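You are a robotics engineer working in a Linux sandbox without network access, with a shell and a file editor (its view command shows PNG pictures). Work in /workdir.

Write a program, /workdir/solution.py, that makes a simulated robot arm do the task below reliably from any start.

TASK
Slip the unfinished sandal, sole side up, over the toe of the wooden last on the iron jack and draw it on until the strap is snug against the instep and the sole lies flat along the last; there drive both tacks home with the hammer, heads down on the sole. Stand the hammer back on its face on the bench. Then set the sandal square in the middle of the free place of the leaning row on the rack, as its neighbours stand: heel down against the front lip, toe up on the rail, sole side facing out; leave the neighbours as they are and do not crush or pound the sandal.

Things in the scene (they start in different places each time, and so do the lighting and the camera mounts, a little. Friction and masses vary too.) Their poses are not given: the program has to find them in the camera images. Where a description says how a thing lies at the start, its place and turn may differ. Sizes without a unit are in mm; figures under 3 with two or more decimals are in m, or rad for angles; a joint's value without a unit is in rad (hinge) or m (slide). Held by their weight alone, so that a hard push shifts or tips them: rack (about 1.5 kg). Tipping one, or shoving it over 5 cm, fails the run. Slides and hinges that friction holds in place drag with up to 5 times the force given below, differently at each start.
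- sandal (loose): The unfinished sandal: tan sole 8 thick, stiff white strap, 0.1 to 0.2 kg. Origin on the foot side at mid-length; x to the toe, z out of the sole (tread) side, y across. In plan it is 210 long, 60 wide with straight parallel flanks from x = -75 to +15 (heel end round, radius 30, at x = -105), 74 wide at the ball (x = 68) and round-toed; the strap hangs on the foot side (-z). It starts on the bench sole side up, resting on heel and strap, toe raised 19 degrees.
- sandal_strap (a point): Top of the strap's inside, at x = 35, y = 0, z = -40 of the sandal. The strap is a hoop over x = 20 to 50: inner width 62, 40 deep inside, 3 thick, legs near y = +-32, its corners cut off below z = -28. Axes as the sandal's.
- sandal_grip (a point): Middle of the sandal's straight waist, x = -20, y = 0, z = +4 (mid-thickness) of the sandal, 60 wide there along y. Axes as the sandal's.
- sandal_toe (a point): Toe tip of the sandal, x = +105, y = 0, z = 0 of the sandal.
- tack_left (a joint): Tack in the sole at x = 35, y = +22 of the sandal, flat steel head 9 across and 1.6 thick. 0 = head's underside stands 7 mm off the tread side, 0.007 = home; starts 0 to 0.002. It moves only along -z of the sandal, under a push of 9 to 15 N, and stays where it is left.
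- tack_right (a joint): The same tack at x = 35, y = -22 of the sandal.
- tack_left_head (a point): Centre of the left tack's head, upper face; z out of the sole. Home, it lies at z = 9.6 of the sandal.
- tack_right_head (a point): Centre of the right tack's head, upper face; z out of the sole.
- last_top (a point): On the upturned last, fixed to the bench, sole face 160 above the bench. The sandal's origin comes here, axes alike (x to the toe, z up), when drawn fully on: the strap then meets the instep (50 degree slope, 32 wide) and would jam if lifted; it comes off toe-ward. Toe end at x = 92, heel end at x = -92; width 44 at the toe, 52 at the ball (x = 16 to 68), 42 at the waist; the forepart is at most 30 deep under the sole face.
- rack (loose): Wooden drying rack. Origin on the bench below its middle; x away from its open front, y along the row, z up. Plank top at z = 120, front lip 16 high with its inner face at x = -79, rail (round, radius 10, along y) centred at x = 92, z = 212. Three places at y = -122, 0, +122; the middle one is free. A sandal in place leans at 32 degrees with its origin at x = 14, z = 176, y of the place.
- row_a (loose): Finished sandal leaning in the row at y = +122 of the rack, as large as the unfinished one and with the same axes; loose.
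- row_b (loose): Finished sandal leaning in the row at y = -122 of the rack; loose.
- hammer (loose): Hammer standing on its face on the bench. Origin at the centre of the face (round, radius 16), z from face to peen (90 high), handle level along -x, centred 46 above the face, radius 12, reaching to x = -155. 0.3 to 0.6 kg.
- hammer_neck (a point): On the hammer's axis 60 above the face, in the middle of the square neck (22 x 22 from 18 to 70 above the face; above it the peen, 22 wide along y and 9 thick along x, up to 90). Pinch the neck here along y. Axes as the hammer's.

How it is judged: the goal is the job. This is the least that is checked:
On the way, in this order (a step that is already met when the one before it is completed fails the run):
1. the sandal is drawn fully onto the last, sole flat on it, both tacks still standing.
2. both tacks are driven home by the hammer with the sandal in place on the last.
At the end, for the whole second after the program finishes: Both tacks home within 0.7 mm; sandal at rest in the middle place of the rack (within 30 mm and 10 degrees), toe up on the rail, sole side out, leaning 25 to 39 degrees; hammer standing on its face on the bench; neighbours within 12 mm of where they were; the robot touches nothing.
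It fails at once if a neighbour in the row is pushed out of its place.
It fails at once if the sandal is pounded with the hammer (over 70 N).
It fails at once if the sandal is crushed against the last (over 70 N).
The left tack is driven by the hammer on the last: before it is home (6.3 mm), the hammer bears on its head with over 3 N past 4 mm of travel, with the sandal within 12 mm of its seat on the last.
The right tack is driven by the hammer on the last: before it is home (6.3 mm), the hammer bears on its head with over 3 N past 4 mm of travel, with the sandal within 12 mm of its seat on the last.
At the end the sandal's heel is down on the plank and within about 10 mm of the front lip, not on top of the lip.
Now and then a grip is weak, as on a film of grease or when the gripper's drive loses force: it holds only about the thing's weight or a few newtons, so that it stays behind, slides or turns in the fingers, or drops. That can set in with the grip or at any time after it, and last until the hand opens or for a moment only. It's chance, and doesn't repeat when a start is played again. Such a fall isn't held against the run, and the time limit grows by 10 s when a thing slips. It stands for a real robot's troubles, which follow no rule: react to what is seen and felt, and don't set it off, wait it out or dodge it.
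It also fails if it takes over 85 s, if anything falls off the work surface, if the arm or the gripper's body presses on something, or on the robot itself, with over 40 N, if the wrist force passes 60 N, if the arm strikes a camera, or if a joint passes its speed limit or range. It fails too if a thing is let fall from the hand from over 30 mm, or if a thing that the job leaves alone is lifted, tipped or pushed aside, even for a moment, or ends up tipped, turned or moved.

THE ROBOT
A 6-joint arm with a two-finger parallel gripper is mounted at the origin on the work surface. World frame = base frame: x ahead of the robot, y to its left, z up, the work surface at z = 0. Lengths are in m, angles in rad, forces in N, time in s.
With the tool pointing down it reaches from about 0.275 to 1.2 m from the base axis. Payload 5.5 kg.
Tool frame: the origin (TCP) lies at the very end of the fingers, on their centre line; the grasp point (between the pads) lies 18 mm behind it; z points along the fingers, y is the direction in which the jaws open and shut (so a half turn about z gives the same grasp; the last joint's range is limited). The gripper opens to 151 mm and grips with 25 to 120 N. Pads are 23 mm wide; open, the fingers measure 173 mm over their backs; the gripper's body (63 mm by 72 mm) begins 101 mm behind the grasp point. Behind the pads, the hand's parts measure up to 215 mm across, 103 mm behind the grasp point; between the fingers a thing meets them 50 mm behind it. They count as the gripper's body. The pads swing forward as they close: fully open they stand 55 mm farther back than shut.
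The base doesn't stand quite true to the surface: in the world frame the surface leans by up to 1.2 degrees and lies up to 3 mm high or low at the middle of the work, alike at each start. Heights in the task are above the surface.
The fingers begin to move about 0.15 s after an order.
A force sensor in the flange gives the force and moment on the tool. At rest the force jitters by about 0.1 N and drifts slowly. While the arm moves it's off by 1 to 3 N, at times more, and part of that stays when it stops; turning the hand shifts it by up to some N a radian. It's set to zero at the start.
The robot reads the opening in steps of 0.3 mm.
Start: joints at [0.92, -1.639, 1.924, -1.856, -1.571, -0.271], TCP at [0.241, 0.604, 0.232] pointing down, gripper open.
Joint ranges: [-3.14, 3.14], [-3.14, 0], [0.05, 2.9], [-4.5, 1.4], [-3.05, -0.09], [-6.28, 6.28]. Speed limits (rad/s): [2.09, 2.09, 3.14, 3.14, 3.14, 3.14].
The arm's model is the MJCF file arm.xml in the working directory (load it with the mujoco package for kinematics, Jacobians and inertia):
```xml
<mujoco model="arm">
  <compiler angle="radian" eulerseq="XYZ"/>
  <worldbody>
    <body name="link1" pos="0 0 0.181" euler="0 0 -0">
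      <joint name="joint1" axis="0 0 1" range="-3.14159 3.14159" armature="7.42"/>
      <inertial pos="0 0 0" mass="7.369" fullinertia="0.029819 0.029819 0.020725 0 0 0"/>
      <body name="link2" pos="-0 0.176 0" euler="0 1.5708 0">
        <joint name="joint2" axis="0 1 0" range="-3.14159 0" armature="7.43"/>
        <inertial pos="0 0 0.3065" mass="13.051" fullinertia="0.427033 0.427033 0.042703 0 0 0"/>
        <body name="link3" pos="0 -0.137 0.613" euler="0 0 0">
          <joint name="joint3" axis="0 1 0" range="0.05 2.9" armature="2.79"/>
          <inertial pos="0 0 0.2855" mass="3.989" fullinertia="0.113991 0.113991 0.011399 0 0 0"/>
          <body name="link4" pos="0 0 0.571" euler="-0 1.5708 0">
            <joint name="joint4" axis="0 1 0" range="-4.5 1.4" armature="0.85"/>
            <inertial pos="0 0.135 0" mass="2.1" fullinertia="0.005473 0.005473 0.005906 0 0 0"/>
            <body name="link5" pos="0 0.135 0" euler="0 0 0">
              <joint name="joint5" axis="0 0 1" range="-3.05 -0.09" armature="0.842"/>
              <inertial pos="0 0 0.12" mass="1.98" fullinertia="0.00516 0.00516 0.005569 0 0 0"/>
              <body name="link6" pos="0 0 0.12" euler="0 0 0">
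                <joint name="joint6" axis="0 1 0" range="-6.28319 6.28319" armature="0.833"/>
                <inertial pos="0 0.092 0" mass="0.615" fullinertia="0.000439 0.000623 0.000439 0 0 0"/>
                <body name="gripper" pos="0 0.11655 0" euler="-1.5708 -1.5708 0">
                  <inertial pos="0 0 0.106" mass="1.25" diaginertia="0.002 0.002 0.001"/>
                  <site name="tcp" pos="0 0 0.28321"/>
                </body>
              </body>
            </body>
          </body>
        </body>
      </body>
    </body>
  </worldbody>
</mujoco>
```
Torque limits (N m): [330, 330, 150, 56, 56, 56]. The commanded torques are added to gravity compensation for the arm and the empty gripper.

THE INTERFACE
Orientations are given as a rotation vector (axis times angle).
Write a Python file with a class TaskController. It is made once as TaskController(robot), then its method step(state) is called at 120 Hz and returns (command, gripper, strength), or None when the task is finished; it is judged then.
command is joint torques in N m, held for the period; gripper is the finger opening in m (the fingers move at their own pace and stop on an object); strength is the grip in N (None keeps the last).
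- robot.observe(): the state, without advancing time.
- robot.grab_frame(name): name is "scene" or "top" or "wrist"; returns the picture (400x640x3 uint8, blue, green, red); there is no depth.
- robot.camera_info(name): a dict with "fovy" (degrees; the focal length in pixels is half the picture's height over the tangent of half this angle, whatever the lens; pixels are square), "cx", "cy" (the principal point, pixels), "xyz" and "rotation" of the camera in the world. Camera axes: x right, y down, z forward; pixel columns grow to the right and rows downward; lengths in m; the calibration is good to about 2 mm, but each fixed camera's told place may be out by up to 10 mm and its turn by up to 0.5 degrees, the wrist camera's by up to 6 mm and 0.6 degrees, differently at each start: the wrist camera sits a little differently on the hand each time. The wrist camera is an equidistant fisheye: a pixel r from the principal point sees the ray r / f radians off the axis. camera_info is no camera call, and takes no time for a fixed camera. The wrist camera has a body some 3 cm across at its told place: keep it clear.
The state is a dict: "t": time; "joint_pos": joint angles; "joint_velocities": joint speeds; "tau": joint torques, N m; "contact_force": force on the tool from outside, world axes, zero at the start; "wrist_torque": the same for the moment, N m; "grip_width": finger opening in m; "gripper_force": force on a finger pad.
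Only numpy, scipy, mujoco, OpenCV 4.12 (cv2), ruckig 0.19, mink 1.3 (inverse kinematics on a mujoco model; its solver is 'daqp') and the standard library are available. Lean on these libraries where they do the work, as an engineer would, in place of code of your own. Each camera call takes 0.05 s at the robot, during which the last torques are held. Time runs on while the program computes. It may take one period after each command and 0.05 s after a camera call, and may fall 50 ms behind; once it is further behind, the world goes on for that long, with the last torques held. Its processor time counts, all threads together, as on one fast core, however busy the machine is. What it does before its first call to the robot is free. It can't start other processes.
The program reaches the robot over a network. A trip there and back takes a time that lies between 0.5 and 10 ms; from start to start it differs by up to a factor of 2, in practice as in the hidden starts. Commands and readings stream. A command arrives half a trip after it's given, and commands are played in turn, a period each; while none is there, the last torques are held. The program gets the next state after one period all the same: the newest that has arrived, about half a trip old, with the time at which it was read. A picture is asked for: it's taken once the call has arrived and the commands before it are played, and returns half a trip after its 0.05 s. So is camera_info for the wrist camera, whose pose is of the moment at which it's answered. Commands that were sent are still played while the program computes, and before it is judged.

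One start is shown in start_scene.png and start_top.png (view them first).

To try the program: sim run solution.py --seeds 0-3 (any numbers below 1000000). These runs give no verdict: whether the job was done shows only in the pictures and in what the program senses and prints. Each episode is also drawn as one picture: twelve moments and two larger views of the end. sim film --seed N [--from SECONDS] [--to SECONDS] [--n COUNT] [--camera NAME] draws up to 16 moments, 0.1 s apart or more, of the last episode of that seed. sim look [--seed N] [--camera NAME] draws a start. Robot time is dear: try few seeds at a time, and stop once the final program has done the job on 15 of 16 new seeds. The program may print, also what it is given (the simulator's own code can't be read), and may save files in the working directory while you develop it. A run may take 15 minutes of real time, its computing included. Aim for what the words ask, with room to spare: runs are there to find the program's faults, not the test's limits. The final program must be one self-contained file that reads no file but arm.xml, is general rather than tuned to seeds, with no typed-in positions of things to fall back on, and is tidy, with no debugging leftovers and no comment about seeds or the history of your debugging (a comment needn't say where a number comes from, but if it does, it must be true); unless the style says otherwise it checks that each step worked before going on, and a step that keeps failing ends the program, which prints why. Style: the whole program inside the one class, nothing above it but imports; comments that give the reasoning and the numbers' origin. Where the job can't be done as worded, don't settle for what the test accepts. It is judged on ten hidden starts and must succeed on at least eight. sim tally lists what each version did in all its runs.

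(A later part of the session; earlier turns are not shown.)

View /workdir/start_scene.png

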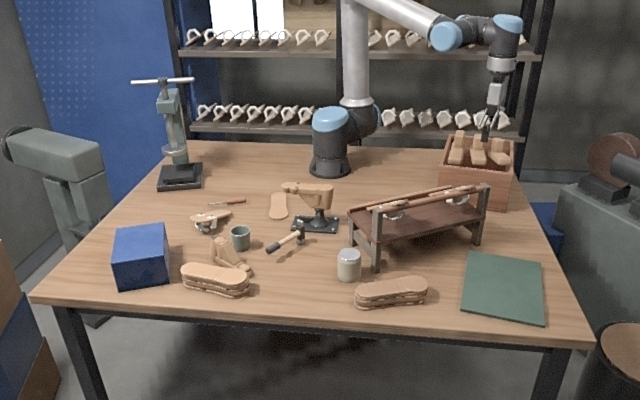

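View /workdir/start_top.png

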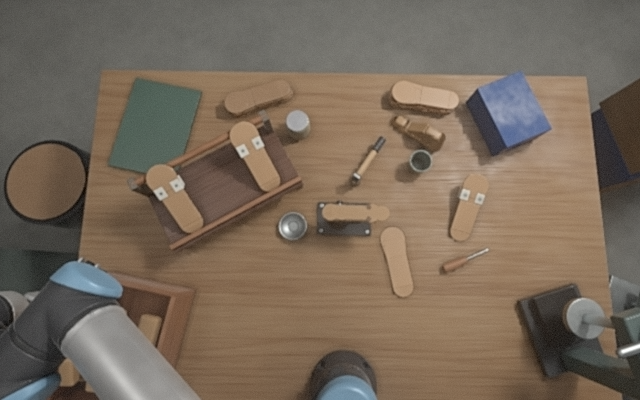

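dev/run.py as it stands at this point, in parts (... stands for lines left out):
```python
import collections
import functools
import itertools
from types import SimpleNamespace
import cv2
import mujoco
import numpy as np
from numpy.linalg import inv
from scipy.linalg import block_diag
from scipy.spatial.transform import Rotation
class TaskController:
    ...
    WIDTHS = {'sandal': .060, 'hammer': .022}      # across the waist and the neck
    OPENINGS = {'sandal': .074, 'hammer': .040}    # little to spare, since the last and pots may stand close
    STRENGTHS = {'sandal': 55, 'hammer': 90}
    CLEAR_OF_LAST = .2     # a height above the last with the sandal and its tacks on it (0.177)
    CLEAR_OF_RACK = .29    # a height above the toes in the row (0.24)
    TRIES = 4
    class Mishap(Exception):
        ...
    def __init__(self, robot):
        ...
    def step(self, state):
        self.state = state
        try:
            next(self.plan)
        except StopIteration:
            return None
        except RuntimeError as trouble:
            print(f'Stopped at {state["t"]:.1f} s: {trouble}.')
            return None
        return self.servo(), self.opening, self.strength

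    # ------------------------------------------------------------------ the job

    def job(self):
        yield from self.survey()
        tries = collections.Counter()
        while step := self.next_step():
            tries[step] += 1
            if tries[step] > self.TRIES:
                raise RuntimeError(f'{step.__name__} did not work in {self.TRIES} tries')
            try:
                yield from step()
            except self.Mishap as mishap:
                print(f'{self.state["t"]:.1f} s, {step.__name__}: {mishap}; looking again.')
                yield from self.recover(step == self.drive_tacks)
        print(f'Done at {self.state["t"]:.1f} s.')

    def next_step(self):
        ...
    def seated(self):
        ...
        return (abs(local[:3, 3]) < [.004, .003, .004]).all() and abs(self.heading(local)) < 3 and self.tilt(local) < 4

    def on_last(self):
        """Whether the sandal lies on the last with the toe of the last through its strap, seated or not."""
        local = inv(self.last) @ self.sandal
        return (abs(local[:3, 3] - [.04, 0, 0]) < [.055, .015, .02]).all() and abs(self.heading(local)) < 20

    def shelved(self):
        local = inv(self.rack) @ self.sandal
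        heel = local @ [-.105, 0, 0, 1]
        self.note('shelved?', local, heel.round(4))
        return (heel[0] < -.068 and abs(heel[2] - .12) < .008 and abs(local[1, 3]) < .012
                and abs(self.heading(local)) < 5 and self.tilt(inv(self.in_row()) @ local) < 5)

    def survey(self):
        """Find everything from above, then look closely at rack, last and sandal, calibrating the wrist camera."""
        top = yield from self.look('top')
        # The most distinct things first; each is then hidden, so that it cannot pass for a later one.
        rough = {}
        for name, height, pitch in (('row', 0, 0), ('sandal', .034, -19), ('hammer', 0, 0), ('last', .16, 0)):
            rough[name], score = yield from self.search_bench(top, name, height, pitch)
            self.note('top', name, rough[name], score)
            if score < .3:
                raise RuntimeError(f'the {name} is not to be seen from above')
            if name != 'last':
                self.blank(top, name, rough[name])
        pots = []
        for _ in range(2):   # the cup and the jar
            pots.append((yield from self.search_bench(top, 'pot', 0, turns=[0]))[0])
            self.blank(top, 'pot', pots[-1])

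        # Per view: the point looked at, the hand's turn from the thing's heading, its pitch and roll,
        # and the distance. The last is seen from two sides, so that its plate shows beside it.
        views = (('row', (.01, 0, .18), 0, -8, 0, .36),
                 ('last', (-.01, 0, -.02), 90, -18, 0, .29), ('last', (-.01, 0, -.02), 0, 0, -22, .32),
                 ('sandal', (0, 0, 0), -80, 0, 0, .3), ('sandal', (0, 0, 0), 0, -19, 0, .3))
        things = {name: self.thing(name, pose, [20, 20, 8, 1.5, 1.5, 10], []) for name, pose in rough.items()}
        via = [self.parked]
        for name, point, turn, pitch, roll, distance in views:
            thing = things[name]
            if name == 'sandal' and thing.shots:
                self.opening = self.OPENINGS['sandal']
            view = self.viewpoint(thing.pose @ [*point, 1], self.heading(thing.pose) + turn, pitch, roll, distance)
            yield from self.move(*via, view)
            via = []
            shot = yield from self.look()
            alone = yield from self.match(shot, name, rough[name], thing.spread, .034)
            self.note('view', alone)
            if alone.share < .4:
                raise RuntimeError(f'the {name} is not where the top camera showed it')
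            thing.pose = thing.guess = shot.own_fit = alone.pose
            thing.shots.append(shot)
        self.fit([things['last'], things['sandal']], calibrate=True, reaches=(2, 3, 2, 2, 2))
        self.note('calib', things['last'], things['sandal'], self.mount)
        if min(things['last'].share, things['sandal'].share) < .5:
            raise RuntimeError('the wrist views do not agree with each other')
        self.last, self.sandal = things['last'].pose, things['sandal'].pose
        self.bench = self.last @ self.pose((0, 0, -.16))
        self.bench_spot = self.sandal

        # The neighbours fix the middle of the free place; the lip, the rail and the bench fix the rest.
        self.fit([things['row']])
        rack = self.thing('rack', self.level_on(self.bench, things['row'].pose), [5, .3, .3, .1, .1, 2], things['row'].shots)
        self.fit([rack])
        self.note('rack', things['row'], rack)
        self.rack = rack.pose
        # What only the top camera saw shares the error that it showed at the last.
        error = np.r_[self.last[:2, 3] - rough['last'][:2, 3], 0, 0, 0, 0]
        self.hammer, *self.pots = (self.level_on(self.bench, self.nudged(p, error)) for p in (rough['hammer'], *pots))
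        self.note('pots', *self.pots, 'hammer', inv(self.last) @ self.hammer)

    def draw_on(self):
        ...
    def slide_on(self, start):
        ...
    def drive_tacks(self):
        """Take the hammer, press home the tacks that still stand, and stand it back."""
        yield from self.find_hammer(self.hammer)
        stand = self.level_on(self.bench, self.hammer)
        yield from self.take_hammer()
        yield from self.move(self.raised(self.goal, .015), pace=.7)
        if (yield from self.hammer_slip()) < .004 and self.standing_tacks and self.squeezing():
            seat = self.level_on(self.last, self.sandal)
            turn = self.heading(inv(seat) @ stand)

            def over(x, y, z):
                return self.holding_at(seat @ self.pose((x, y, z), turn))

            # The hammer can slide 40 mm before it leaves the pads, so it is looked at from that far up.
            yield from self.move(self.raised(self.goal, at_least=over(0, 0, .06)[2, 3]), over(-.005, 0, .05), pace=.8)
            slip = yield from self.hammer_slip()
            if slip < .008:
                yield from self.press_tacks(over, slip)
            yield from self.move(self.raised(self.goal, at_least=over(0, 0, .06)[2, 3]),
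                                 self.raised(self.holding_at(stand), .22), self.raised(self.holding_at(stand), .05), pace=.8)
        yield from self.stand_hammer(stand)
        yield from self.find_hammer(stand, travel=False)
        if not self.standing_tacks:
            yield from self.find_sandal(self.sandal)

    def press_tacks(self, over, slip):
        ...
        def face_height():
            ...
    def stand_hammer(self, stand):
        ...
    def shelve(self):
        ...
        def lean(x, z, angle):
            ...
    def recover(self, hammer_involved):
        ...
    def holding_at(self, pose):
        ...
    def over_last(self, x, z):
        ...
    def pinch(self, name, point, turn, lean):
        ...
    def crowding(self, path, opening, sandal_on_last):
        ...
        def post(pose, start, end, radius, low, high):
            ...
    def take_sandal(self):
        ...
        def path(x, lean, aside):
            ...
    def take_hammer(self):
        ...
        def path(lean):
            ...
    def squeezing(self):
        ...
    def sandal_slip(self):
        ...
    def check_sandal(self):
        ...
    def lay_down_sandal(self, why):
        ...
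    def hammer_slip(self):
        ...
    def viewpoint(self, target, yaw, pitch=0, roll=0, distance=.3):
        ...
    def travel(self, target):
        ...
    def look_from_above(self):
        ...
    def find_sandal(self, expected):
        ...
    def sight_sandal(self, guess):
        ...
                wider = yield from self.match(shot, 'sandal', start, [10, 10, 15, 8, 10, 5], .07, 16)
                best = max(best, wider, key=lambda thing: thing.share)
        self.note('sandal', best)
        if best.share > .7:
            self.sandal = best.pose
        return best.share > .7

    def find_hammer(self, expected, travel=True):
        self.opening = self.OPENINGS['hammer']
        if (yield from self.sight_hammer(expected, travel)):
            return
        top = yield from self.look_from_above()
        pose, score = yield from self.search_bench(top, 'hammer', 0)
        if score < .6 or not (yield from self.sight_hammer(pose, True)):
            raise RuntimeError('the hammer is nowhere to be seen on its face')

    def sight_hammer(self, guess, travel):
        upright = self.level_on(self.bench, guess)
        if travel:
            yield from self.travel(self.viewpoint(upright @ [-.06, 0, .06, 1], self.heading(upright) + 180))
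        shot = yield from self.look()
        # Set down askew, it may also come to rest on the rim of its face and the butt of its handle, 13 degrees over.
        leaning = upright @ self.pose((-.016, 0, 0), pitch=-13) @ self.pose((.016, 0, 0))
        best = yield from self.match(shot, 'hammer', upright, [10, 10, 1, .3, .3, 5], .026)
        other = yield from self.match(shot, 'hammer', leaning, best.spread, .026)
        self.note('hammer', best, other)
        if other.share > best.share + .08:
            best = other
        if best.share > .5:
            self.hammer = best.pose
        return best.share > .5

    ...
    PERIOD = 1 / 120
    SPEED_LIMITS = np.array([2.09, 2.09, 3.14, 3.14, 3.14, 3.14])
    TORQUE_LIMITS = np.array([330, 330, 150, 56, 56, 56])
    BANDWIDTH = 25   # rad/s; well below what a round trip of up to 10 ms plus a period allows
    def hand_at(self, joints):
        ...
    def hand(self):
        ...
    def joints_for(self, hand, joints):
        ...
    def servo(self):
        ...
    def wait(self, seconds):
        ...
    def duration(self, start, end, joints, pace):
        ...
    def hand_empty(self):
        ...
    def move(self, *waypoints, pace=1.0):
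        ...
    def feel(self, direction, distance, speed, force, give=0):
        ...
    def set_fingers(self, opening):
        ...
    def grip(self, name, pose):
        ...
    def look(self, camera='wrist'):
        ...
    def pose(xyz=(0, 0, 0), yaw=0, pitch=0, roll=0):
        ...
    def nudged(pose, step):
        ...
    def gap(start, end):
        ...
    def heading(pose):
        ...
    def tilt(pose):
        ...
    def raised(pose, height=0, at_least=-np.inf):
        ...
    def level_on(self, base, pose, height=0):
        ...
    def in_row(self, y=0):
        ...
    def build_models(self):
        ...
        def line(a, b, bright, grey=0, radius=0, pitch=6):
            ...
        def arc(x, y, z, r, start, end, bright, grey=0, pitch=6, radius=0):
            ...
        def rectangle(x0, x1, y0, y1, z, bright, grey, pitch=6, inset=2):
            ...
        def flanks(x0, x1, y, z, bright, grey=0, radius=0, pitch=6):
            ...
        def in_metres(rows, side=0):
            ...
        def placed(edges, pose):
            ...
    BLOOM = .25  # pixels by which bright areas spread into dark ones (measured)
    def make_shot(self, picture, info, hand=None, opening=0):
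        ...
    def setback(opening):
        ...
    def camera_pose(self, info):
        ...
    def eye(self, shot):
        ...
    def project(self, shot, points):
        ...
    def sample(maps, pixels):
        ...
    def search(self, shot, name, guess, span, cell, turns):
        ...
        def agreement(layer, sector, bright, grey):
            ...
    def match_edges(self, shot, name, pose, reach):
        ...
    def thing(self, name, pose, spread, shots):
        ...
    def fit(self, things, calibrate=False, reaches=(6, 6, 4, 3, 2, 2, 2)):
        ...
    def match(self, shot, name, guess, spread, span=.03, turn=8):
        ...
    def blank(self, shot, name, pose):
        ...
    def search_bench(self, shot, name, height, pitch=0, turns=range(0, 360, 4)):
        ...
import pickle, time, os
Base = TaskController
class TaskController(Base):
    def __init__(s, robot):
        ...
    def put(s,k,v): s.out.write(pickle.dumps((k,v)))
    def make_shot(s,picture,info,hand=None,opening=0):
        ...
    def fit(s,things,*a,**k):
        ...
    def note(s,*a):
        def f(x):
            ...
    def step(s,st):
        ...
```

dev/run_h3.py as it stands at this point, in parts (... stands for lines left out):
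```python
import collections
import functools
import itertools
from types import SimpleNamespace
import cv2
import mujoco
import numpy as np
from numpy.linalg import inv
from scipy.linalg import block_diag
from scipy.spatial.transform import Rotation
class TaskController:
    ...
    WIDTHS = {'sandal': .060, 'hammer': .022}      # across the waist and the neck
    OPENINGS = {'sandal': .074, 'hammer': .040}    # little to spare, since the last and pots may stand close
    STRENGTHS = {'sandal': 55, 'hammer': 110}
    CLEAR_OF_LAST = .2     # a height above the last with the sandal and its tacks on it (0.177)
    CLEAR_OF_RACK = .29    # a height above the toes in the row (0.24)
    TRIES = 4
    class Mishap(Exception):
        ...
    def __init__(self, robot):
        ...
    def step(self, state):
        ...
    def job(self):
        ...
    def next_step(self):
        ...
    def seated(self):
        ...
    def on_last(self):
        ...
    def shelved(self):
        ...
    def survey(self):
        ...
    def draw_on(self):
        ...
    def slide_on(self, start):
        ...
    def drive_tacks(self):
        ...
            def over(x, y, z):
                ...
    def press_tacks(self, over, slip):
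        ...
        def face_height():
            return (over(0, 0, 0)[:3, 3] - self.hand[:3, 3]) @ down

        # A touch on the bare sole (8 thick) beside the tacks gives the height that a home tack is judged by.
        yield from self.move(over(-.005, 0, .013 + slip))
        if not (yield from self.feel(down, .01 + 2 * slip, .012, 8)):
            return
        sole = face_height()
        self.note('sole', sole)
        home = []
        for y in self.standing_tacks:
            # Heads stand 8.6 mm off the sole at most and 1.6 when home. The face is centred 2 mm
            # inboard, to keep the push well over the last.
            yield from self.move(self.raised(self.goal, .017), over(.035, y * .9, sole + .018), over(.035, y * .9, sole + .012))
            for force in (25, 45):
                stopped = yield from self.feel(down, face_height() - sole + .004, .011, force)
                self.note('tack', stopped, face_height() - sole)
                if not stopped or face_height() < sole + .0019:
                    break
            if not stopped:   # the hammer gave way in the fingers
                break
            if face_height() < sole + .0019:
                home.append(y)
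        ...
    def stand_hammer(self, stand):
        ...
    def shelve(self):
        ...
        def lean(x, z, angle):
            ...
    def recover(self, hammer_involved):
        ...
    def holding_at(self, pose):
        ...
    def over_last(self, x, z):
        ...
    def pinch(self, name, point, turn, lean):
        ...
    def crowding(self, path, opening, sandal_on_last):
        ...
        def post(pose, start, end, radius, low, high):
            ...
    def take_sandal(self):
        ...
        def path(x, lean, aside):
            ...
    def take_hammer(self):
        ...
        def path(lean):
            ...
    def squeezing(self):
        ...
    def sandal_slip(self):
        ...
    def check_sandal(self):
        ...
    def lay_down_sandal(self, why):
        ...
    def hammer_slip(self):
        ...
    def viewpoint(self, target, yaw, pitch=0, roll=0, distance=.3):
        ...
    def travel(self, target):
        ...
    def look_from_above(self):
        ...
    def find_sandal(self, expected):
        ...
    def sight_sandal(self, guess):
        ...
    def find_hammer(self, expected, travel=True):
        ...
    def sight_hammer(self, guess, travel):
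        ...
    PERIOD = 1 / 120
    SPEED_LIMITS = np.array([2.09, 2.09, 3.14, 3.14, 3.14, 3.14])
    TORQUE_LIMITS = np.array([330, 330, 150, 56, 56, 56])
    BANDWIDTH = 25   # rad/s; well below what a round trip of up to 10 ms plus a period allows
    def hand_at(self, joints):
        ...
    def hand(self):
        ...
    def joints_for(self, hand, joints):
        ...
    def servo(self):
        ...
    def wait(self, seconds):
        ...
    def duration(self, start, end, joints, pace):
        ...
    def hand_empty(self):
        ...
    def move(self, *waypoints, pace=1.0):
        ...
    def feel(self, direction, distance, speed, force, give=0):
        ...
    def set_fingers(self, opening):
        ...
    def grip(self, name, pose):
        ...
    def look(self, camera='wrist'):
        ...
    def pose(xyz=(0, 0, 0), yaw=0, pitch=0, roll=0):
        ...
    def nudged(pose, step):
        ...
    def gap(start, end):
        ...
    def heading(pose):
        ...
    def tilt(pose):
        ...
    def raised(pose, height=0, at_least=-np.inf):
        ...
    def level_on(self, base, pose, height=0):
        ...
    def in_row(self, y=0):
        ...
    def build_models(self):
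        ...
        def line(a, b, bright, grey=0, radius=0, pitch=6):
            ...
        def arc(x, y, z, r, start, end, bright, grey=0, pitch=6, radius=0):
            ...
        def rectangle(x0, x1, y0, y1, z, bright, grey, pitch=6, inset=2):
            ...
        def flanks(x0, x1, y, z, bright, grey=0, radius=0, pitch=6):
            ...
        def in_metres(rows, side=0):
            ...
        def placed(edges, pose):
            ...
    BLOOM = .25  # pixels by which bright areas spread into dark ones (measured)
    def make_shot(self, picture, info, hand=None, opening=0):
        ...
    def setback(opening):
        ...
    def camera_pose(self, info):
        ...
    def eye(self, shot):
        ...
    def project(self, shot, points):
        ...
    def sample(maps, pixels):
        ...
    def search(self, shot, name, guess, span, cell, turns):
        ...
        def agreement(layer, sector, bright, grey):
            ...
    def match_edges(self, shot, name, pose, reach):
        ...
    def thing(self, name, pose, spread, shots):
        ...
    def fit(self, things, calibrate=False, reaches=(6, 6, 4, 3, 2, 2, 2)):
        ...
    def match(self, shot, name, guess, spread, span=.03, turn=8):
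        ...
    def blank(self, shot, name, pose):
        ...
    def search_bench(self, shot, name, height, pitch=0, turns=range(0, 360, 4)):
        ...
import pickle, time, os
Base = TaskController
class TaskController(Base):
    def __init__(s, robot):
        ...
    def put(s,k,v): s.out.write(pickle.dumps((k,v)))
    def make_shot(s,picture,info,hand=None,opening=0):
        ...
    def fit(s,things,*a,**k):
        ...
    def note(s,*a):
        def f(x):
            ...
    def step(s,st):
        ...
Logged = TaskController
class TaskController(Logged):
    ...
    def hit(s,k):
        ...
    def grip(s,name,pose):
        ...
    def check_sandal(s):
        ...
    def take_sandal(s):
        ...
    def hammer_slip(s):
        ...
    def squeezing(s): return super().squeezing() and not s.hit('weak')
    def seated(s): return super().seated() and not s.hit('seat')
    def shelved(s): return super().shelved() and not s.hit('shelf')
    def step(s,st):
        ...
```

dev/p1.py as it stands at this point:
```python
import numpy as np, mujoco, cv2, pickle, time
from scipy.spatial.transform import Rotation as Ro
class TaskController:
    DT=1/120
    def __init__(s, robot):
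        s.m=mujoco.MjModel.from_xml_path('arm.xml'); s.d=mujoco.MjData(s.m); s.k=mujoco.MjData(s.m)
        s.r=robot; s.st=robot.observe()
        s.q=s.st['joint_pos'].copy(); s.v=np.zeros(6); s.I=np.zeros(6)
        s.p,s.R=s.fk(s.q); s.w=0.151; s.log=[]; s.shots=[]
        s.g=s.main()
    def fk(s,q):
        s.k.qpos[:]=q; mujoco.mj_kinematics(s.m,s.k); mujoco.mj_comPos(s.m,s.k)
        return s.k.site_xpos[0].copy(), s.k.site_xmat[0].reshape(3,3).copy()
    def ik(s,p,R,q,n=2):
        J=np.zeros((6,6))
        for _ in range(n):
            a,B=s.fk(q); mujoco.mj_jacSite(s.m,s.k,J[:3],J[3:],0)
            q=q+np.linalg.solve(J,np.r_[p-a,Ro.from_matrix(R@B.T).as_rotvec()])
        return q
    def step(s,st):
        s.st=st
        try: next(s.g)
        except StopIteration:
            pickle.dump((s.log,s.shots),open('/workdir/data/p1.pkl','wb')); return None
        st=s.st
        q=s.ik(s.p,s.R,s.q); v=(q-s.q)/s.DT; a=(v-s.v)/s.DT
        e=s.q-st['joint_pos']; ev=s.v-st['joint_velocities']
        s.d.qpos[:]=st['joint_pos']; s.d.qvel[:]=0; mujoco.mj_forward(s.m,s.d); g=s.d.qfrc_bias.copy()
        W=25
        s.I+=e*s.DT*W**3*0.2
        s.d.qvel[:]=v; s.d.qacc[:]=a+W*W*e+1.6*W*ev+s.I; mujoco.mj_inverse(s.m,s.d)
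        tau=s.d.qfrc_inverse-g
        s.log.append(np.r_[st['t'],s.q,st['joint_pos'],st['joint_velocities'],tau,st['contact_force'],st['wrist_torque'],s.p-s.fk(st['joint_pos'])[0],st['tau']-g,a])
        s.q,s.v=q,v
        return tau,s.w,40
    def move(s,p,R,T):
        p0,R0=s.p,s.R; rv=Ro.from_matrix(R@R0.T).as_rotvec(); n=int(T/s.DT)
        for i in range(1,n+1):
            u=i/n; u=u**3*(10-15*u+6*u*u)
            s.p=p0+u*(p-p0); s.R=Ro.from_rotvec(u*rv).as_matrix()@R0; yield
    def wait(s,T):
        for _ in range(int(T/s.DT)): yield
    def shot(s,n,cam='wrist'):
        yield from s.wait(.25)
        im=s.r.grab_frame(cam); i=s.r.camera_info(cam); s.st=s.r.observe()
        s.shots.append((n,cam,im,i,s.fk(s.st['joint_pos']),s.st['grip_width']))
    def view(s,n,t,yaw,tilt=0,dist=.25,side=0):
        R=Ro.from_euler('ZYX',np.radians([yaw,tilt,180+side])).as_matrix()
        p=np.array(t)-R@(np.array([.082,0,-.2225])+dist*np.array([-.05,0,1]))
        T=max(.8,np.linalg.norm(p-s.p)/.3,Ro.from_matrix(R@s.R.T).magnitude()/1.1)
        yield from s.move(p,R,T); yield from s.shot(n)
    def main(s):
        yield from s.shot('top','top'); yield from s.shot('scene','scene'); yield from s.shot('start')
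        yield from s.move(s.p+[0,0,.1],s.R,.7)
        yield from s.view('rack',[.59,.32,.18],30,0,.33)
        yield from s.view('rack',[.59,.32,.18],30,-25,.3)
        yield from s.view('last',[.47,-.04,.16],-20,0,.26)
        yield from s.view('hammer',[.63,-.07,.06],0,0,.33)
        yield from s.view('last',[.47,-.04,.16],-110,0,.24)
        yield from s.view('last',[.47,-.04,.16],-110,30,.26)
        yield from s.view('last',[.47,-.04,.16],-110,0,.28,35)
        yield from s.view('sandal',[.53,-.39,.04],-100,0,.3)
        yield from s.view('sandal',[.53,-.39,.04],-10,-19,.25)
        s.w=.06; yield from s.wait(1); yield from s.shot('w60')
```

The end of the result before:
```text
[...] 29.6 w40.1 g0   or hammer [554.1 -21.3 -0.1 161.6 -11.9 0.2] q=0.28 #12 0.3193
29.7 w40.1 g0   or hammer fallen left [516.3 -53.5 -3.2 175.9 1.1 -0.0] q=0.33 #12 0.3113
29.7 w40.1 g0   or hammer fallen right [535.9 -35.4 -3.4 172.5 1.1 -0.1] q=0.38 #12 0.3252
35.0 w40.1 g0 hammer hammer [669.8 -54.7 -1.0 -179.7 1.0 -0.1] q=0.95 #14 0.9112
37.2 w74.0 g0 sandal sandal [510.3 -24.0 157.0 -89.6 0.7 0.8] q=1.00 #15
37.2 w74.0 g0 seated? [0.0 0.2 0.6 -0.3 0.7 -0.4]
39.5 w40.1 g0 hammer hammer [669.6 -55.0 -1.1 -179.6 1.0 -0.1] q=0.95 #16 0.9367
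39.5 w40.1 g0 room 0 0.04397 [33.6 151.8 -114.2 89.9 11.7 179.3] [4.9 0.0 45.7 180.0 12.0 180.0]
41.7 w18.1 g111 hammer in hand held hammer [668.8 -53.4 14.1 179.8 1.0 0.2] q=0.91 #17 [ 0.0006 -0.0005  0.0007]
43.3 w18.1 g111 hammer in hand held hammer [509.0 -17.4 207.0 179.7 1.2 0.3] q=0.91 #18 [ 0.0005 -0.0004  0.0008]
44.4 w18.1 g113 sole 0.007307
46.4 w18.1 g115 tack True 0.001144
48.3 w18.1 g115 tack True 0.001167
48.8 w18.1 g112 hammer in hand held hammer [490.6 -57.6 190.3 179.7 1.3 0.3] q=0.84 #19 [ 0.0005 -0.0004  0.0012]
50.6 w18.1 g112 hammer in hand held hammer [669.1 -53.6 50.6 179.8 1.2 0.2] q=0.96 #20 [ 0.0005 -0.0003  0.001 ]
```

```bash
cd /workdir; python3 - <<'E'
def sub(s,a,b):
    assert a in s,a
    return s.replace(a,b)
s=open('dev/job.txt').read()
s=sub(s,"self.find_hammer(stand, travel=False)","self.find_hammer(stand)")
s=sub(s,"def find_hammer(self, expected, travel=True):\n","def find_hammer(self, expected):\n        \"\"\"Look for the hammer where it should be; failing that, wherever the top camera shows it.\"\"\"\n")
s=sub(s,"self.sight_hammer(expected, travel)","self.sight_hammer(expected)")
s=sub(s,"self.sight_hammer(pose, True)","self.sight_hammer(pose)")
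s=sub(s,"def sight_hammer(self, guess, travel):","def sight_hammer(self, guess):")
s=sub(s,"        if travel:\n            yield","        yield")
s=sub(s,"""        if not self.standing_tacks:
            yield from self.find_sandal(self.sandal)
""","""        if self.standing_tacks:
            self.say('the hammer slipped or a tack did not stop at home; gripping afresh')
        else:
            yield from self.find_sandal(self.sandal)
""")
s=sub(s,"""print(f'Stopped at {state["t"]:.1f} s: {trouble}.')""","self.say(f'stopped: {trouble}')")
s=sub(s,"""print(f'{self.state["t"]:.1f} s, {step.__name__}: {mishap}; looking again.')""","self.say(f'{mishap}; looking again')")
s=sub(s,"""        print(f'Done at {self.state["t"]:.1f} s.')
""","""        gap, aside, turn, lean = self.place_in_row()
        self.say(f'done: tacks home, hammer standing, sandal {1e3 * aside:.1f} mm and {turn:.1f} deg off the middle, '
                 f'leaning {lean:.1f} deg, heel {1e3 * gap:.1f} mm from the lip')
""")
s=sub(s,"        return self.servo(), self.opening, self.strength\n","""        return self.servo(), self.opening, self.strength

    def say(self, message):
        print(f'{self.state["t"]:.1f} s: {message}')
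""")
a=s.index("    def shelved(self):"); b=s.index("    def survey(self):")
s=s[:a]+'''    def place_in_row(self):
        """The heel's gap to the lip, and the sandal's offset along the row, turn and lean."""
        local = inv(self.rack) @ self.sandal
        return (local @ [-.105, 0, .008, 1])[0] + .079, local[1, 3], self.heading(local), self.tilt(local)

    def shelved(self):
        """Well inside what the task allows. A heel on top of the lip would lift the sandal by 8 mm or more."""
        gap, aside, turn, lean = self.place_in_row()
        height = (inv(self.rack) @ self.sandal)[2, 3]
        self.note('shelved?', inv(self.rack) @ self.sandal, gap)
        return -.006 < gap < .006 and abs(aside) < .012 and abs(turn) < 5 and abs(lean - 32) < 4 and abs(height - .176) < .007

'''+s[b:]
s=sub(s,"""            if face_height() < sole + .0019:
                home.append(y)""","""            if face_height() < sole + .0019:
                home.append(y)""")
open('dev/job.txt','w').write(s)
E
cat > dev/build.py <<'E'
import re
s=''.join(open('/workdir/dev/%s.txt'%n).read()+e for n,e in (('head',''),('job',''),('mot','\n'),('vis','')))
s=re.sub(r"^ *self\.note\(.*\n","",s,flags=re.M)
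s=re.sub(r"(landed|snug) = yield from","yield from",s)
open('/workdir/solution.py','w').write(s.rstrip()+'\n')
E
python3 dev/build.py; cat solution.py | head -560
```

```bash
cd /workdir; sleep 2; tail -n +561 solution.py; awk 'length>130' solution.py | wc -l
```

```text
import collections
import functools
import itertools
from types import SimpleNamespace

import cv2
import mujoco
import numpy as np
from numpy.linalg import inv
from scipy.linalg import block_diag
from scipy.spatial.transform import Rotation


class TaskController:
    """Draws the sandal onto the last, presses its tacks home with the hammer and sets it in the rack.

    The top camera finds the things roughly; the wrist camera, calibrated on the way, fits edge
    models to them. Every contact is approached slowly under force feedback. The job is one generator
    that yields once per control period. After each step the scene is looked at again, and the next
    step is chosen from what is seen, so a step that went wrong is simply done again.
    Poses are 4x4 matrices; lengths are in m and angles in degrees unless said otherwise.
    """

    # Per grip: the sandal's waist, the hammer's neck, and the peen of a hammer that has fallen over.
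    WIDTHS = {'sandal': .060, 'hammer': .022, 'peen': .009}
    OPENINGS = {'sandal': .074, 'hammer': .040, 'peen': .028}   # little to spare: the last and pots may stand close
    STRENGTHS = {'sandal': 55, 'hammer': 110, 'peen': 110}
    CLEAR_OF_LAST = .2     # a height above the last with the sandal and its tacks on it (0.177)
    CLEAR_OF_RACK = .29    # a height above the toes in the row (0.24)
    TRIES = 4

    class Mishap(Exception):
        """A step went wrong in a way that doing it again may mend."""

    def __init__(self, robot):
        self.model = mujoco.MjModel.from_xml_path('arm.xml')
        self.model.opt.gravity[:] = 0
        self.model.opt.disableflags |= mujoco.mjtDisableBit.mjDSBL_CONSTRAINT
        self.data = mujoco.MjData(self.model)
        self.models = self.build_models()
        cv2.setNumThreads(1)

        self.robot = robot
        self.cameras = {name: robot.camera_info(name) for name in ('top', 'wrist')}
        self.state = robot.observe()
        self.goal, self.joints = self.hand, self.state['joint_pos'].copy()
        self.speeds, self.integral, self.steady = np.zeros((3, 6))
        self.coasting = False
        self.opening, self.strength = .15, 25
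        self.parked = self.raised(self.goal, .08)   # out of the top camera's way
        self.mount = self.told_mount = inv(self.hand) @ self.camera_pose(self.cameras['wrist'])

        self.load = self.held = None                # what is in the hand, and its pose there
        self.lost_at = None                         # its pose in the world when it left the fingers
        self.sandal = self.hammer = self.last = self.rack = self.bench = None
        self.pots = []
        self.sandal_spot = self.hammer_spot = None  # where they were first found: places known to be free
        self.standing_tacks = [.022, -.022]         # by their y on the sole
        self.plan = self.job()

    def step(self, state):
        self.state = state
        self.watch_load()
        try:
            next(self.plan)
        except StopIteration:
            return None
        except RuntimeError as trouble:
            self.say(f'stopped: {trouble}')
            return None
        return self.servo(), self.opening, self.strength

    def say(self, message):
        print(f'{self.state["t"]:.1f} s: {message}')

    # ------------------------------------------------------------------ the job

    def job(self):
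        yield from self.survey()
        tries = collections.Counter()
        while step := self.next_step():
            tries[step] += 1
            if tries[step] > self.TRIES:
                raise RuntimeError(f'{step.__name__} did not work in {self.TRIES} tries')
            try:
                yield from step()
            except self.Mishap as mishap:
                self.say(f'{mishap}; looking again')
                yield from self.recover(step in (self.drive_tacks, self.right_hammer))
        gap, aside, turn, lean = self.place_in_row()
        self.say(f'done: tacks home, hammer standing, sandal {1e3 * aside:.1f} mm and {turn:.1f} deg off the middle, '
                 f'leaning {lean:.1f} deg, heel {1e3 * gap:.1f} mm from the lip')

    def next_step(self):
        hammer_tilt = self.tilt(inv(self.bench) @ self.hammer)
        if hammer_tilt > 45:
            return self.right_hammer
        if self.standing_tacks and not self.seated():
            return self.draw_on
        if self.standing_tacks or hammer_tilt > 6:
            return self.drive_tacks
        return None if self.shelved() else self.shelve

    def seated(self):
        local = inv(self.last) @ self.sandal
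        # 3 mm sideways is the most that leaves both tacks (y = 22) over the last (half width 26).
        return (abs(local[:3, 3]) < [.004, .003, .004]).all() and abs(self.heading(local)) < 3 and self.tilt(local) < 4

    def on_last(self, sandal):
        """Whether the sandal lies along the last, drawn on or not."""
        local = inv(self.last) @ sandal
        return (abs(local[:3, 3] - [.04, 0, 0]) < [.055, .015, .02]).all() and abs(self.heading(local)) < 20

    def place_in_row(self):
        """The heel's gap to the lip, and the sandal's offset along the row, turn and lean."""
        local = inv(self.rack) @ self.sandal
        return (local @ [-.105, 0, .008, 1])[0] + .079, local[1, 3], self.heading(local), self.tilt(local)

    def shelved(self):
        """Well inside what the task allows. A heel on top of the lip would lift the sandal by 8 mm or more."""
        gap, aside, turn, lean = self.place_in_row()
        height = (inv(self.rack) @ self.sandal)[2, 3]
        return -.006 < gap < .006 and abs(aside) < .012 and abs(turn) < 5 and abs(lean - 32) < 4 and abs(height - .176) < .007

    def survey(self):
        """Find everything from above, then look closely at rack, last and sandal, calibrating the wrist camera."""
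        top = yield from self.look('top')
        # The most distinct things first; each is then hidden, so that it cannot pass for a later one.
        rough = {}
        for name, height, pitch in (('row', 0, 0), ('sandal', .034, -19), ('hammer', 0, 0), ('last', .16, 0)):
            rough[name], score = yield from self.search_bench(top, name, height, pitch)
            if score < .3:
                raise RuntimeError(f'the {name} is not to be seen from above')
            if name != 'last':
                self.blank(top, name, rough[name])
        pots = []
        for _ in range(2):   # the cup and the jar
            pots.append((yield from self.search_bench(top, 'pot', 0, turns=[0]))[0])
            self.blank(top, 'pot', pots[-1])

        # Per view: the point looked at, the hand's turn from the thing's heading, its pitch and roll,
        # and the distance. The last is seen from two sides, so that its plate shows beside it.
        views = (('row', (.01, 0, .18), 0, -8, 0, .36),
                 ('last', (-.01, 0, -.02), 90, -18, 0, .29), ('last', (-.01, 0, -.02), 0, 0, -22, .32),
                 ('sandal', (0, 0, 0), -80, 0, 0, .3), ('sandal', (0, 0, 0), 0, -19, 0, .3))
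        things = {name: self.thing(name, pose, [20, 20, 8, 1.5, 1.5, 10], []) for name, pose in rough.items()}
        via = [self.parked]
        for name, point, turn, pitch, roll, distance in views:
            thing = things[name]
            if name == 'sandal' and thing.shots:
                self.opening = self.OPENINGS['sandal']
            view = self.viewpoint(thing.pose @ [*point, 1], self.heading(thing.pose) + turn, pitch, roll, distance)
            yield from self.move(*via, view)
            via = []
            shot = yield from self.look()
            alone = yield from self.match(shot, name, rough[name], thing.spread, .034)
            if alone.share < .4:
                raise RuntimeError(f'the {name} is not where the top camera showed it')
            thing.pose = thing.guess = shot.own_fit = alone.pose
            thing.shots.append(shot)
        self.fit([things['last'], things['sandal']], calibrate=True, reaches=(2, 3, 2, 2, 2))
        if min(things['last'].share, things['sandal'].share) < .5:
            raise RuntimeError('the wrist views do not agree with each other')
        self.last, self.sandal = things['last'].pose, things['sandal'].pose
        self.bench = self.last @ self.pose((0, 0, -.16))
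        self.sandal_spot = self.sandal

        # The neighbours fix the middle of the free place; the lip, the rail and the bench fix the rest.
        self.fit([things['row']])
        rack = self.thing('rack', self.level_on(self.bench, things['row'].pose), [5, .3, .3, .1, .1, 2], things['row'].shots)
        self.fit([rack])
        self.rack = rack.pose
        # What only the top camera saw shares the error that it showed at the last.
        error = self.last[:3, 3] - rough['last'][:3, 3]
        self.hammer, *self.pots = (self.level_on(self.bench, self.shifted(p, error)) for p in (rough['hammer'], *pots))
        self.hammer_spot = self.hammer

    def draw_on(self):
        """Thread the strap over the toe of the last and draw it on until it meets the instep."""
        if self.on_last(self.sandal):
            start = max((inv(self.last) @ self.sandal)[0, 3], .01)
            yield from self.take_sandal()
            yield from self.move(self.over_last(start, .004), pace=.6)
        else:
            yield from self.take_sandal()
            yield from self.move(self.raised(self.goal, at_least=self.over_last(0, .065)[2, 3]), self.over_last(.1, .05), pace=.8)
            yield from self.check_sandal()
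            # At 88 mm the strap (from x = 20) goes down 16 mm beyond the toe (x = 92).
            yield from self.move(self.over_last(.088, .004), pace=.7)
            start = .088
        yield from self.check_sandal()
        yield from self.slide_on(start)
        yield from self.find_sandal(self.last)

    def slide_on(self, start):
        """From `start` toe-ward of the seat, slide the held sandal home and let go."""
        along, up = self.last[:3, 0], self.last[:3, 2]
        # 4 mm up shares the 10 mm of room (strap 40 deep, forepart 30) between sole and strap.
        yield from self.move(self.over_last(start, .004))
        if start > .011 and (yield from self.feel(-along, start - .01, .055, 10, give=.004)):
            yield from self.move(self.over_last(start, .004), pace=.5)
            if start > .05:
                yield from self.lay_down_sandal('the strap caught on the last')
        yield from self.feel(-up, .009, .01, 4)
        # The instep's slope wedges the strap down, which draws the sole flat as it comes snug.
        yield from self.feel(-along, .017, .014, 8)
        yield from self.set_fingers(self.OPENINGS['sandal'])
        yield from self.move(self.goal @ self.pose((0, 0, -.03)))

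    def drive_tacks(self):
        """Take the hammer, press home the tacks that still stand, and stand it back."""
        yield from self.find_hammer(self.hammer)
        if self.tilt(self.hammer) > 45:
            return
        stand = self.level_on(self.bench, self.hammer)
        yield from self.take_hammer()
        yield from self.move(self.raised(self.goal, .015), pace=.7)
        if (yield from self.hammer_slip()) < .004 and self.standing_tacks and self.squeezing():
            seat = self.level_on(self.last, self.sandal)
            turn = self.heading(inv(seat) @ stand)

            def over(x, y, z):
                return self.holding_at(seat @ self.pose((x, y, z), turn))

            # The hammer can slide 40 mm before it leaves the pads, so it is looked at from that far up.
            yield from self.move(self.raised(self.goal, at_least=over(0, 0, .06)[2, 3]), over(-.005, 0, .05), pace=.8)
            slip = yield from self.hammer_slip()
            if slip < .008:
                yield from self.press_tacks(over, slip)
            yield from self.move(self.raised(self.goal, at_least=over(0, 0, .06)[2, 3]),
                                 self.raised(self.holding_at(stand), .22), self.raised(self.holding_at(stand), .05), pace=.8)
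        yield from self.stand_hammer(stand)
        yield from self.find_hammer(stand)
        if self.standing_tacks:
            self.say('the hammer slipped or a tack did not stop at home; gripping afresh')
        else:
            yield from self.find_sandal(self.sandal)

    def press_tacks(self, over, slip):
        """A tack yields to 15 N at most, so a steady push drives it, with no blow to pound the sandal."""
        down = -self.last[:3, 2]

        def face_height():
            return (over(0, 0, 0)[:3, 3] - self.hand[:3, 3]) @ down

        # A touch on the bare sole (8 thick) beside the tacks gives the height that a home tack is judged by.
        yield from self.move(over(-.005, 0, .013 + slip))
        if not (yield from self.feel(down, .01 + 2 * slip, .012, 8)):
            return
        sole = face_height()
        home = []
        for y in self.standing_tacks:
            # Heads stand 8.6 mm off the sole at most and 1.6 when home. The face is centred 2 mm
            # inboard, to keep the push well over the last.
            yield from self.move(self.raised(self.goal, .017), over(.035, y * .9, sole + .018), over(.035, y * .9, sole + .012))
            for force in (25, 45):
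                stopped = yield from self.feel(down, face_height() - sole + .004, .011, force)
                if not stopped or face_height() < sole + .0019:
                    break
            if not stopped:   # the hammer gave way in the fingers
                break
            if face_height() < sole + .0019:
                home.append(y)
        yield from self.move(self.raised(self.goal, .025))
        # The stops only count if the hammer has not swung off the tacks meanwhile.
        if (yield from self.hammer_slip()) < .012:
            self.standing_tacks = [y for y in self.standing_tacks if y not in home]

    def stand_hammer(self, stand):
        slip = min((yield from self.hammer_slip()), .04)
        if slip < .01:
            yield from self.move(self.raised(self.holding_at(stand), .005 + slip))
        height = self.goal[2, 3] - self.holding_at(stand)[2, 3]
        # 10 N is above the hammer's weight, and pivots it back in the pads if its handle has sunk.
        yield from self.feel(-self.bench[:3, 2], height + .005 + min(slip, .015), .012 if slip < .01 else .025, 10)
        yield from self.set_fingers(self.OPENINGS['hammer'])
        yield from self.move(self.raised(self.goal, .1))

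    def right_hammer(self):
        """Stand up a hammer that has fallen on its side.

        The peen is pinched across its thickness with the hand about 45 degrees over; a quarter turn
        about the handle leaves the hammer upright and the hand as far over the other way.
        """
        def descent(hand):
            return self.raised(hand, at_least=self.CLEAR_OF_RACK), self.raised(hand, .05), hand

        # Only 3 mm of finger past the peen's middle, as that is but 13 mm above the bench.
        turn = -90 * np.sign(self.hammer[2, 1])
< truncated lines 290-312 >
        if on_last:
            # It would jam on the instep if lifted at once, so it rises as it starts toe-ward.
            yield from self.move(self.over_last(start + .006, .002), self.over_last(start + .014, .004))
            caught = yield from self.feel(self.last[:3, 0], .076 - start, .06, 15, give=.004)
            slide, turn = yield from self.check_sandal()
            if caught or slide > .006 or turn > 8 or not self.squeezing():
                yield from self.slide_on((inv(self.last) @ self.hand @ self.held)[0, 3])
                raise self.Mishap('the sandal did not come off the last in a firm grip')

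        def lean(x, z, angle):
            """The hand when the heel is x, z from its place on the plank at the lip."""
            return self.holding_at(self.rack @ self.pose((x - .075, 0, z + .12), pitch=-angle) @ self.pose((.105, 0, 0)))

        # It comes in from the front: straight from above, the strap would land on the rail.
        front = lean(-.07, .13, 26)
        yield from self.move(self.raised(self.goal, at_least=front[2, 3]), front, lean(-.022, .062, 35), pace=.8)
        yield from self.check_sandal()
        # 3 degrees steeper than the row, so that the heel is down before the toe meets the rail.
        yield from self.move(lean(.004, .022, 35), lean(.006, .005, 35), pace=.7)
        # The sandal pivots in the pads under about 3 N, and the rack is light: both touches are
        # gentle, and both end 3 mm past where the pictures put the plank and the lip.
        yield from self.feel(-self.rack[:3, 2], .008, .01, 2.5)
        yield from self.move(self.raised(self.goal, .001))
        yield from self.feel(-self.rack[:3, 0], .009, .009, 2)
        heel = self.goal @ self.held @ self.pose((-.105, 0, -.001))
        yield from self.move(self.holding_at(heel @ self.pose(pitch=2.5) @ self.pose((.105, 0, 0))), pace=.6)
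        yield from self.set_fingers(self.OPENINGS['sandal'])
        yield from self.move(self.goal @ self.pose((0, 0, -.05)))
        yield from self.find_sandal(self.rack @ self.in_row())

    def recover(self, hammer_involved):
        """With an empty hand, rise clear and find again what was being handled."""
        lost = self.lost_at
        if lost is not None:   # it should lie about below where it left the fingers
            if hammer_involved:
                self.hammer = lost
            elif self.on_last(self.level_on(self.last, lost)) and lost[2, 3] > .15:
                self.sandal = self.level_on(self.last, lost)
            elif np.linalg.norm(lost[:2, 3] - self.sandal[:2, 3]) > .02:
                self.sandal = self.level_on(self.bench, lost, .034) @ self.pose(pitch=-19)
        yield from self.set_fingers(self.opening)
        yield from self.move(self.raised(self.goal, .04))
        if hammer_involved:
            yield from self.find_hammer(self.hammer)
        yield from self.find_sandal(self.sandal)

    # ------------------------------------------------------------------ taking and holding

    def holding_at(self, pose):
        """The hand's pose that puts the held thing at `pose`."""
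        return pose @ inv(self.held)

    def over_last(self, x, z):
        return self.holding_at(self.last @ self.pose((x, 0, z)))

    def pinch(self, name, point, turn, lean):
        """The hand in a thing's frame, with the grasp point (18 mm behind the fingertips) on `point`."""
        return self.pose(point, turn, lean, 180) @ self.pose((0, 0, .018 + self.setback(self.WIDTHS[name])))

    def hand_outline(self, opening):
        """Points on the hand, from the fingertips over the links (32 mm a side wider than the gap) to body, camera and wrist."""
        half, tip = opening / 2, -self.setback(opening)
        outline = ((.012, half + .011, tip), (.012, half + .011, tip - .02), (.012, half + .014, tip - .04),
                   (.02, half + .032, tip - .057), (.02, half + .032, tip - .075), (.022, half / 2 + .037, -.115),
                   (.032, .036, -.119), (.032, .042, -.15), (.1, .016, -.22), (.045, .045, -.28), (.06, .06, -.38))
        return np.array([[x * a, y * b, z] for x, y, z in outline for a in (-1, 0, 1) for b in (-1, 1)])

    def obstacles(self, for_hammer):
        """Upright prisms round the last, the pots and the rack: a segment in plan, a radius and two heights.

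        For the hammer, the sandal on the last and the whole of the row are in the way too.
        """
        prisms = [(self.last, (-.07, 0), (.01, 0), .026, 0, .16), (self.last, (0, 0), (.068, 0), .026, .12, .16)]
        prisms += [(pot, (0, 0), (.001, 0), .034, 0, .085) for pot in self.pots]
        prisms += [(self.rack, (-.09, y), (.1, y), .01, 0, .222) for y in (-.2, .2)]
        if for_hammer:
            prisms += [(self.rack, (x, -.16), (x, .16), .04, 0, top) for x, top in ((-.055, .17), (.01, .21), (.07, .245))]
            prisms += [(self.last, (-.075, 0), (.068, 0), .03, .155, .168), (self.last, (.035, 0), (.068, 0), .037, .115, .175)]
        return np.array([[*(pose @ [*a, 0, 1])[:2], *(pose @ [*b, 0, 1])[:2], *rest] for pose, a, b, *rest in prisms])

    def roomiest(self, options, points, obstacles):
        """Of (cost, path) options, the path on which `points` (hand frame) keep best 15 mm from the obstacles."""
        def clearances(path, points):
            places = np.vstack([np.linspace(a[:3, 3], b[:3, 3], 6) for a, b in itertools.pairwise(path)])
            swept = places[:, None, None] + (points @ path[0][:3, :3].T)[:, None]
            offset, span = swept[..., :2] - obstacles[:, :2], obstacles[:, 2:4] - obstacles[:, :2]
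            part = np.clip(np.sum(offset * span, axis=-1) / np.sum(span * span, axis=-1), 0, 1)
            beside = np.linalg.norm(offset - part[..., None] * span, axis=-1) - obstacles[:, 4]
            beyond = np.maximum(obstacles[:, 5] - swept[..., 2], swept[..., 2] - obstacles[:, 6])
            return np.maximum(beside, beyond).min(axis=(1, 2))

        best = np.inf
        for cost, path in sorted(options, key=lambda option: option[0]):
            if cost >= best:
                break
            room = clearances(path, points(path[-1]))
            cost += np.maximum(0, .015 - room).sum()
            if cost < best:
                best, chosen, least = cost, path, room.min()
            yield
        if least < -.008:
            raise RuntimeError('there is no room for the hand to grip')
        return chosen

    def take_sandal(self):
        """Grip the sandal's waist; unless it is on the last, lift it clear and make sure that it came along."""
        hand, normal = self.hand_outline(self.OPENINGS['sandal']), self.sandal[:3, 2]

        def path(x, lean, aside):
            grasp = self.sandal @ self.pinch('sandal', (x, 0, .004), 0, lean)
            # Where the sole is low over the bench, the fingers reach less far past it.
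            tips = (inv(self.bench) @ grasp)[2] @ np.c_[hand[:6], np.ones(6)].T
            grasp = self.shifted(grasp, normal * np.clip(.01 - tips.min(), 0, .011))
            near = self.shifted(grasp, .045 * normal)
            beside = self.shifted(near, aside * np.cross([0, 0, 1], self.sandal[:3, 0]))
            return self.raised(beside, at_least=self.CLEAR_OF_LAST - .02), beside, near, grasp

        def hand_and_sandal(grasp):
            return np.vstack([hand, self.outline('sandal', inv(grasp) @ self.sandal)[::4]])

        # As near the centre of mass (x = 8) as the strap allows, and square on, unless something is in the way.
        on_last = self.on_last(self.sandal)
        way = path(-.004, 0, 0)
        if not on_last:
            options = [(-.2 * x + 1e-4 * abs(lean) + .02 * abs(aside), path(x, lean, aside)) for x, lean, aside
                       in itertools.product((-.004, -.025, -.045), (0, 12, -15, 24), (0, .03, -.03, .07, -.07))]
            way = yield from self.roomiest(options, hand_and_sandal, self.obstacles(for_hammer=False))
        above, beside, near, grasp = way
        yield from self.set_fingers(self.OPENINGS['sandal'])
        yield from self.move(*way, pace=.85)
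        yield from self.grip('sandal', self.sandal)
        if on_last:
            return
        # 22 mm up and a little toe-ward also clears the rack's lip (16 high).
        yield from self.move(self.shifted(grasp, [*.003 * self.sandal[:2, 0], .022]), pace=.7)
        slip = yield from self.sandal_slip()
        if slip is None or slip[0] > .006 or slip[1] > 8 or not self.squeezing():
            yield from self.feel(np.array([0, 0, -1]), .022, .03, 12)
            yield from self.set_fingers(self.OPENINGS['sandal'])
            yield from self.move(near, beside, above)
            raise self.Mishap('the sandal slipped as it was lifted')
        yield from self.move(near, beside, above, pace=.8)

    def take_hammer(self):
        """Pinch the neck high enough to keep the pads off the handle, the hand leaning over the handle."""
        grasps = {lean: self.hammer @ self.pinch('hammer', (.001, 0, .064), 180, lean) for lean in (12, 22, 2, 32, -8)}
        options = [(1e-4 * abs(lean - 12), (self.raised(grasp, .09), self.raised(grasp, .045), grasp)) for lean, grasp in grasps.items()]
        hand = self.hand_outline(self.OPENINGS['hammer'])
        above, _, grasp = yield from self.roomiest(options, lambda _: hand, self.obstacles(for_hammer=True))
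        yield from self.set_fingers(self.OPENINGS['hammer'])
        yield from self.move(above, grasp, pace=.8)
        yield from self.grip('hammer', self.hammer)

    def squeezing(self):
        return self.state['gripper_force'] > .5 * self.strength

    def sandal_slip(self):
        """Measure the sandal's pose in the hand; returns how far it has slid and turned, or None if it cannot be seen."""
        shot = yield from self.look()
        pads = self.pose((0, 0, -.018 - self.setback(self.WIDTHS['sandal'])))
        best = self.thing('sandal', shot.hand @ self.held, [8, 2, 5, 2, 5, 1.5], [shot])
        self.fit([best])
        # Between flat pads it can only slide, and pivot about the line that joins them.
        for turn in (0, -10, -20, 10, -30):
            if best.share < (.95 if turn == 0 else .85):
                guess = shot.hand @ pads @ self.pose(pitch=turn) @ inv(pads) @ self.held
                other = yield from self.match(shot, best.name, guess, [8, 3, 8, 3, 8, 2], .024, 0)
                best = max(best, other, key=lambda thing: thing.share)
        if best.share < .6:
            return None
        before, self.held = self.held, inv(shot.hand) @ best.pose
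        slide = np.linalg.norm((inv(before) @ pads - inv(self.held) @ pads)[:3, 3])
        return slide, self.tilt(inv(before) @ self.held)

    def check_sandal(self):
        """A small slip is allowed for. After a large one the sandal is laid down, to be gripped afresh."""
        slip = yield from self.sandal_slip()
        if slip is None or slip[1] > 22:
            yield from self.lay_down_sandal('the sandal turned in the fingers')
        return slip

    def lay_down_sandal(self, why):
        """Lay the sandal where it was first found and give up the step."""
        grasp = self.holding_at(self.sandal_spot)
        toe_ward = np.r_[self.sandal_spot[:2, 0], 0] / np.linalg.norm(self.sandal_spot[:2, 0])
        # It may hang toe down by its 105 mm. Landing heel-ward drags the toe out ahead and levels it.
        slope = (np.array([0, 0, -.075]) - .03 * toe_ward) / np.hypot(.075, .03)
        start = self.shifted(grasp, -.08 * slope)
        clear = self.CLEAR_OF_RACK + (.06 if (inv(self.rack) @ self.goal)[1, 3] > -.2 else 0)
        yield from self.move(self.raised(self.goal, at_least=clear), self.raised(start, at_least=self.CLEAR_OF_RACK), start, pace=.8)
        yield from self.feel(slope, .08, .05, 15)
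        yield from self.set_fingers(self.OPENINGS['sandal'])
        yield from self.move(self.goal @ self.pose((0, 0, -.045)))
        self.sandal = self.sandal_spot
        raise self.Mishap(why)

    def hammer_slip(self):
        """How far the hammer's grip end has moved in the hand since it was pinched."""
        shot = yield from self.look()
        seen = self.thing('held hammer', shot.hand @ self.held, [6, 2, 6, 1, 1, 1.5], [shot])
        self.fit([seen], reaches=(5, 5, 4, 3, 2, 2, 2))
        shift = (inv(shot.hand @ self.held) @ seen.pose @ [-.12, 0, .046, 1])[:3] - [-.12, 0, .046]
        return np.hypot(shift[0], shift[2]) if seen.share > .5 else np.inf

    # ------------------------------------------------------------------ looking for things

    def viewpoint(self, target, yaw, pitch=0, roll=0, distance=.3):
        """The hand that shows `target` in the clear part of the wrist picture, with the fingertips above the last."""
        hand = self.pose((0, 0, 0), yaw, pitch, 180 + roll)
        ray = hand[:3, :3] @ [-.05, 0, 1]
        hand[:3, 3] = target[:3] - hand[:3, :3] @ self.mount[:3, 3] - distance * ray
        short = self.CLEAR_OF_LAST - .01 - self.setback(self.opening) - hand[2, 3]
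        hand[:3, 3] += ray / ray[2] * max(short, 0)
        return hand

    def travel(self, target):
        """Move the empty hand, over the last and, on a long way, over the rack."""
        distance = np.linalg.norm(target[:2, 3] - self.goal[:2, 3])
        past_rack = distance > .15 and any((inv(self.rack) @ p)[1, 3] > -.26 for p in (self.goal, target))
        height = self.CLEAR_OF_RACK if past_rack else min(self.CLEAR_OF_LAST, target[2, 3])
        yield from self.move(self.raised(self.goal, at_least=height), self.raised(target, at_least=height), target)

    def look_from_above(self):
        yield from self.travel(self.parked)
        return (yield from self.look('top'))

    def find_sandal(self, expected):
        """Look for the sandal where it should be; failing that, wherever the top camera shows it."""
        self.opening = self.OPENINGS['sandal']
        if (yield from self.sight_sandal(expected)):
            return
        top = yield from self.look_from_above()
        for y in (-.122, .122):
            self.blank(top, 'sandal', self.rack @ self.in_row(y))
        # Sole up on the bench, on the last, on the rack's plank, or leaning on the rail.
        finds = []
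        for height, pitch in ((.034, -19), (.16, 0), (.154, -19), (.176, -32)):
            finds.append((yield from self.search_bench(top, 'sandal', height, pitch)))
        for pose, score in sorted(finds, key=lambda find: -find[1])[:2]:
            if score > .55 and (yield from self.sight_sandal(pose)):
                return
        raise RuntimeError('the sandal is nowhere to be seen sole side up')

    def sight_sandal(self, guess, again=True):
        pitch = np.clip(-np.degrees(np.arcsin(guess[2, 0])), -28, 10)
        yield from self.travel(self.viewpoint(guess @ [.005, 0, 0, 1], self.heading(guess), pitch))
        shot = yield from self.look()
        best = yield from self.match(shot, 'sandal', guess, [10, 10, 4, 2, 3, 5], .02)
```

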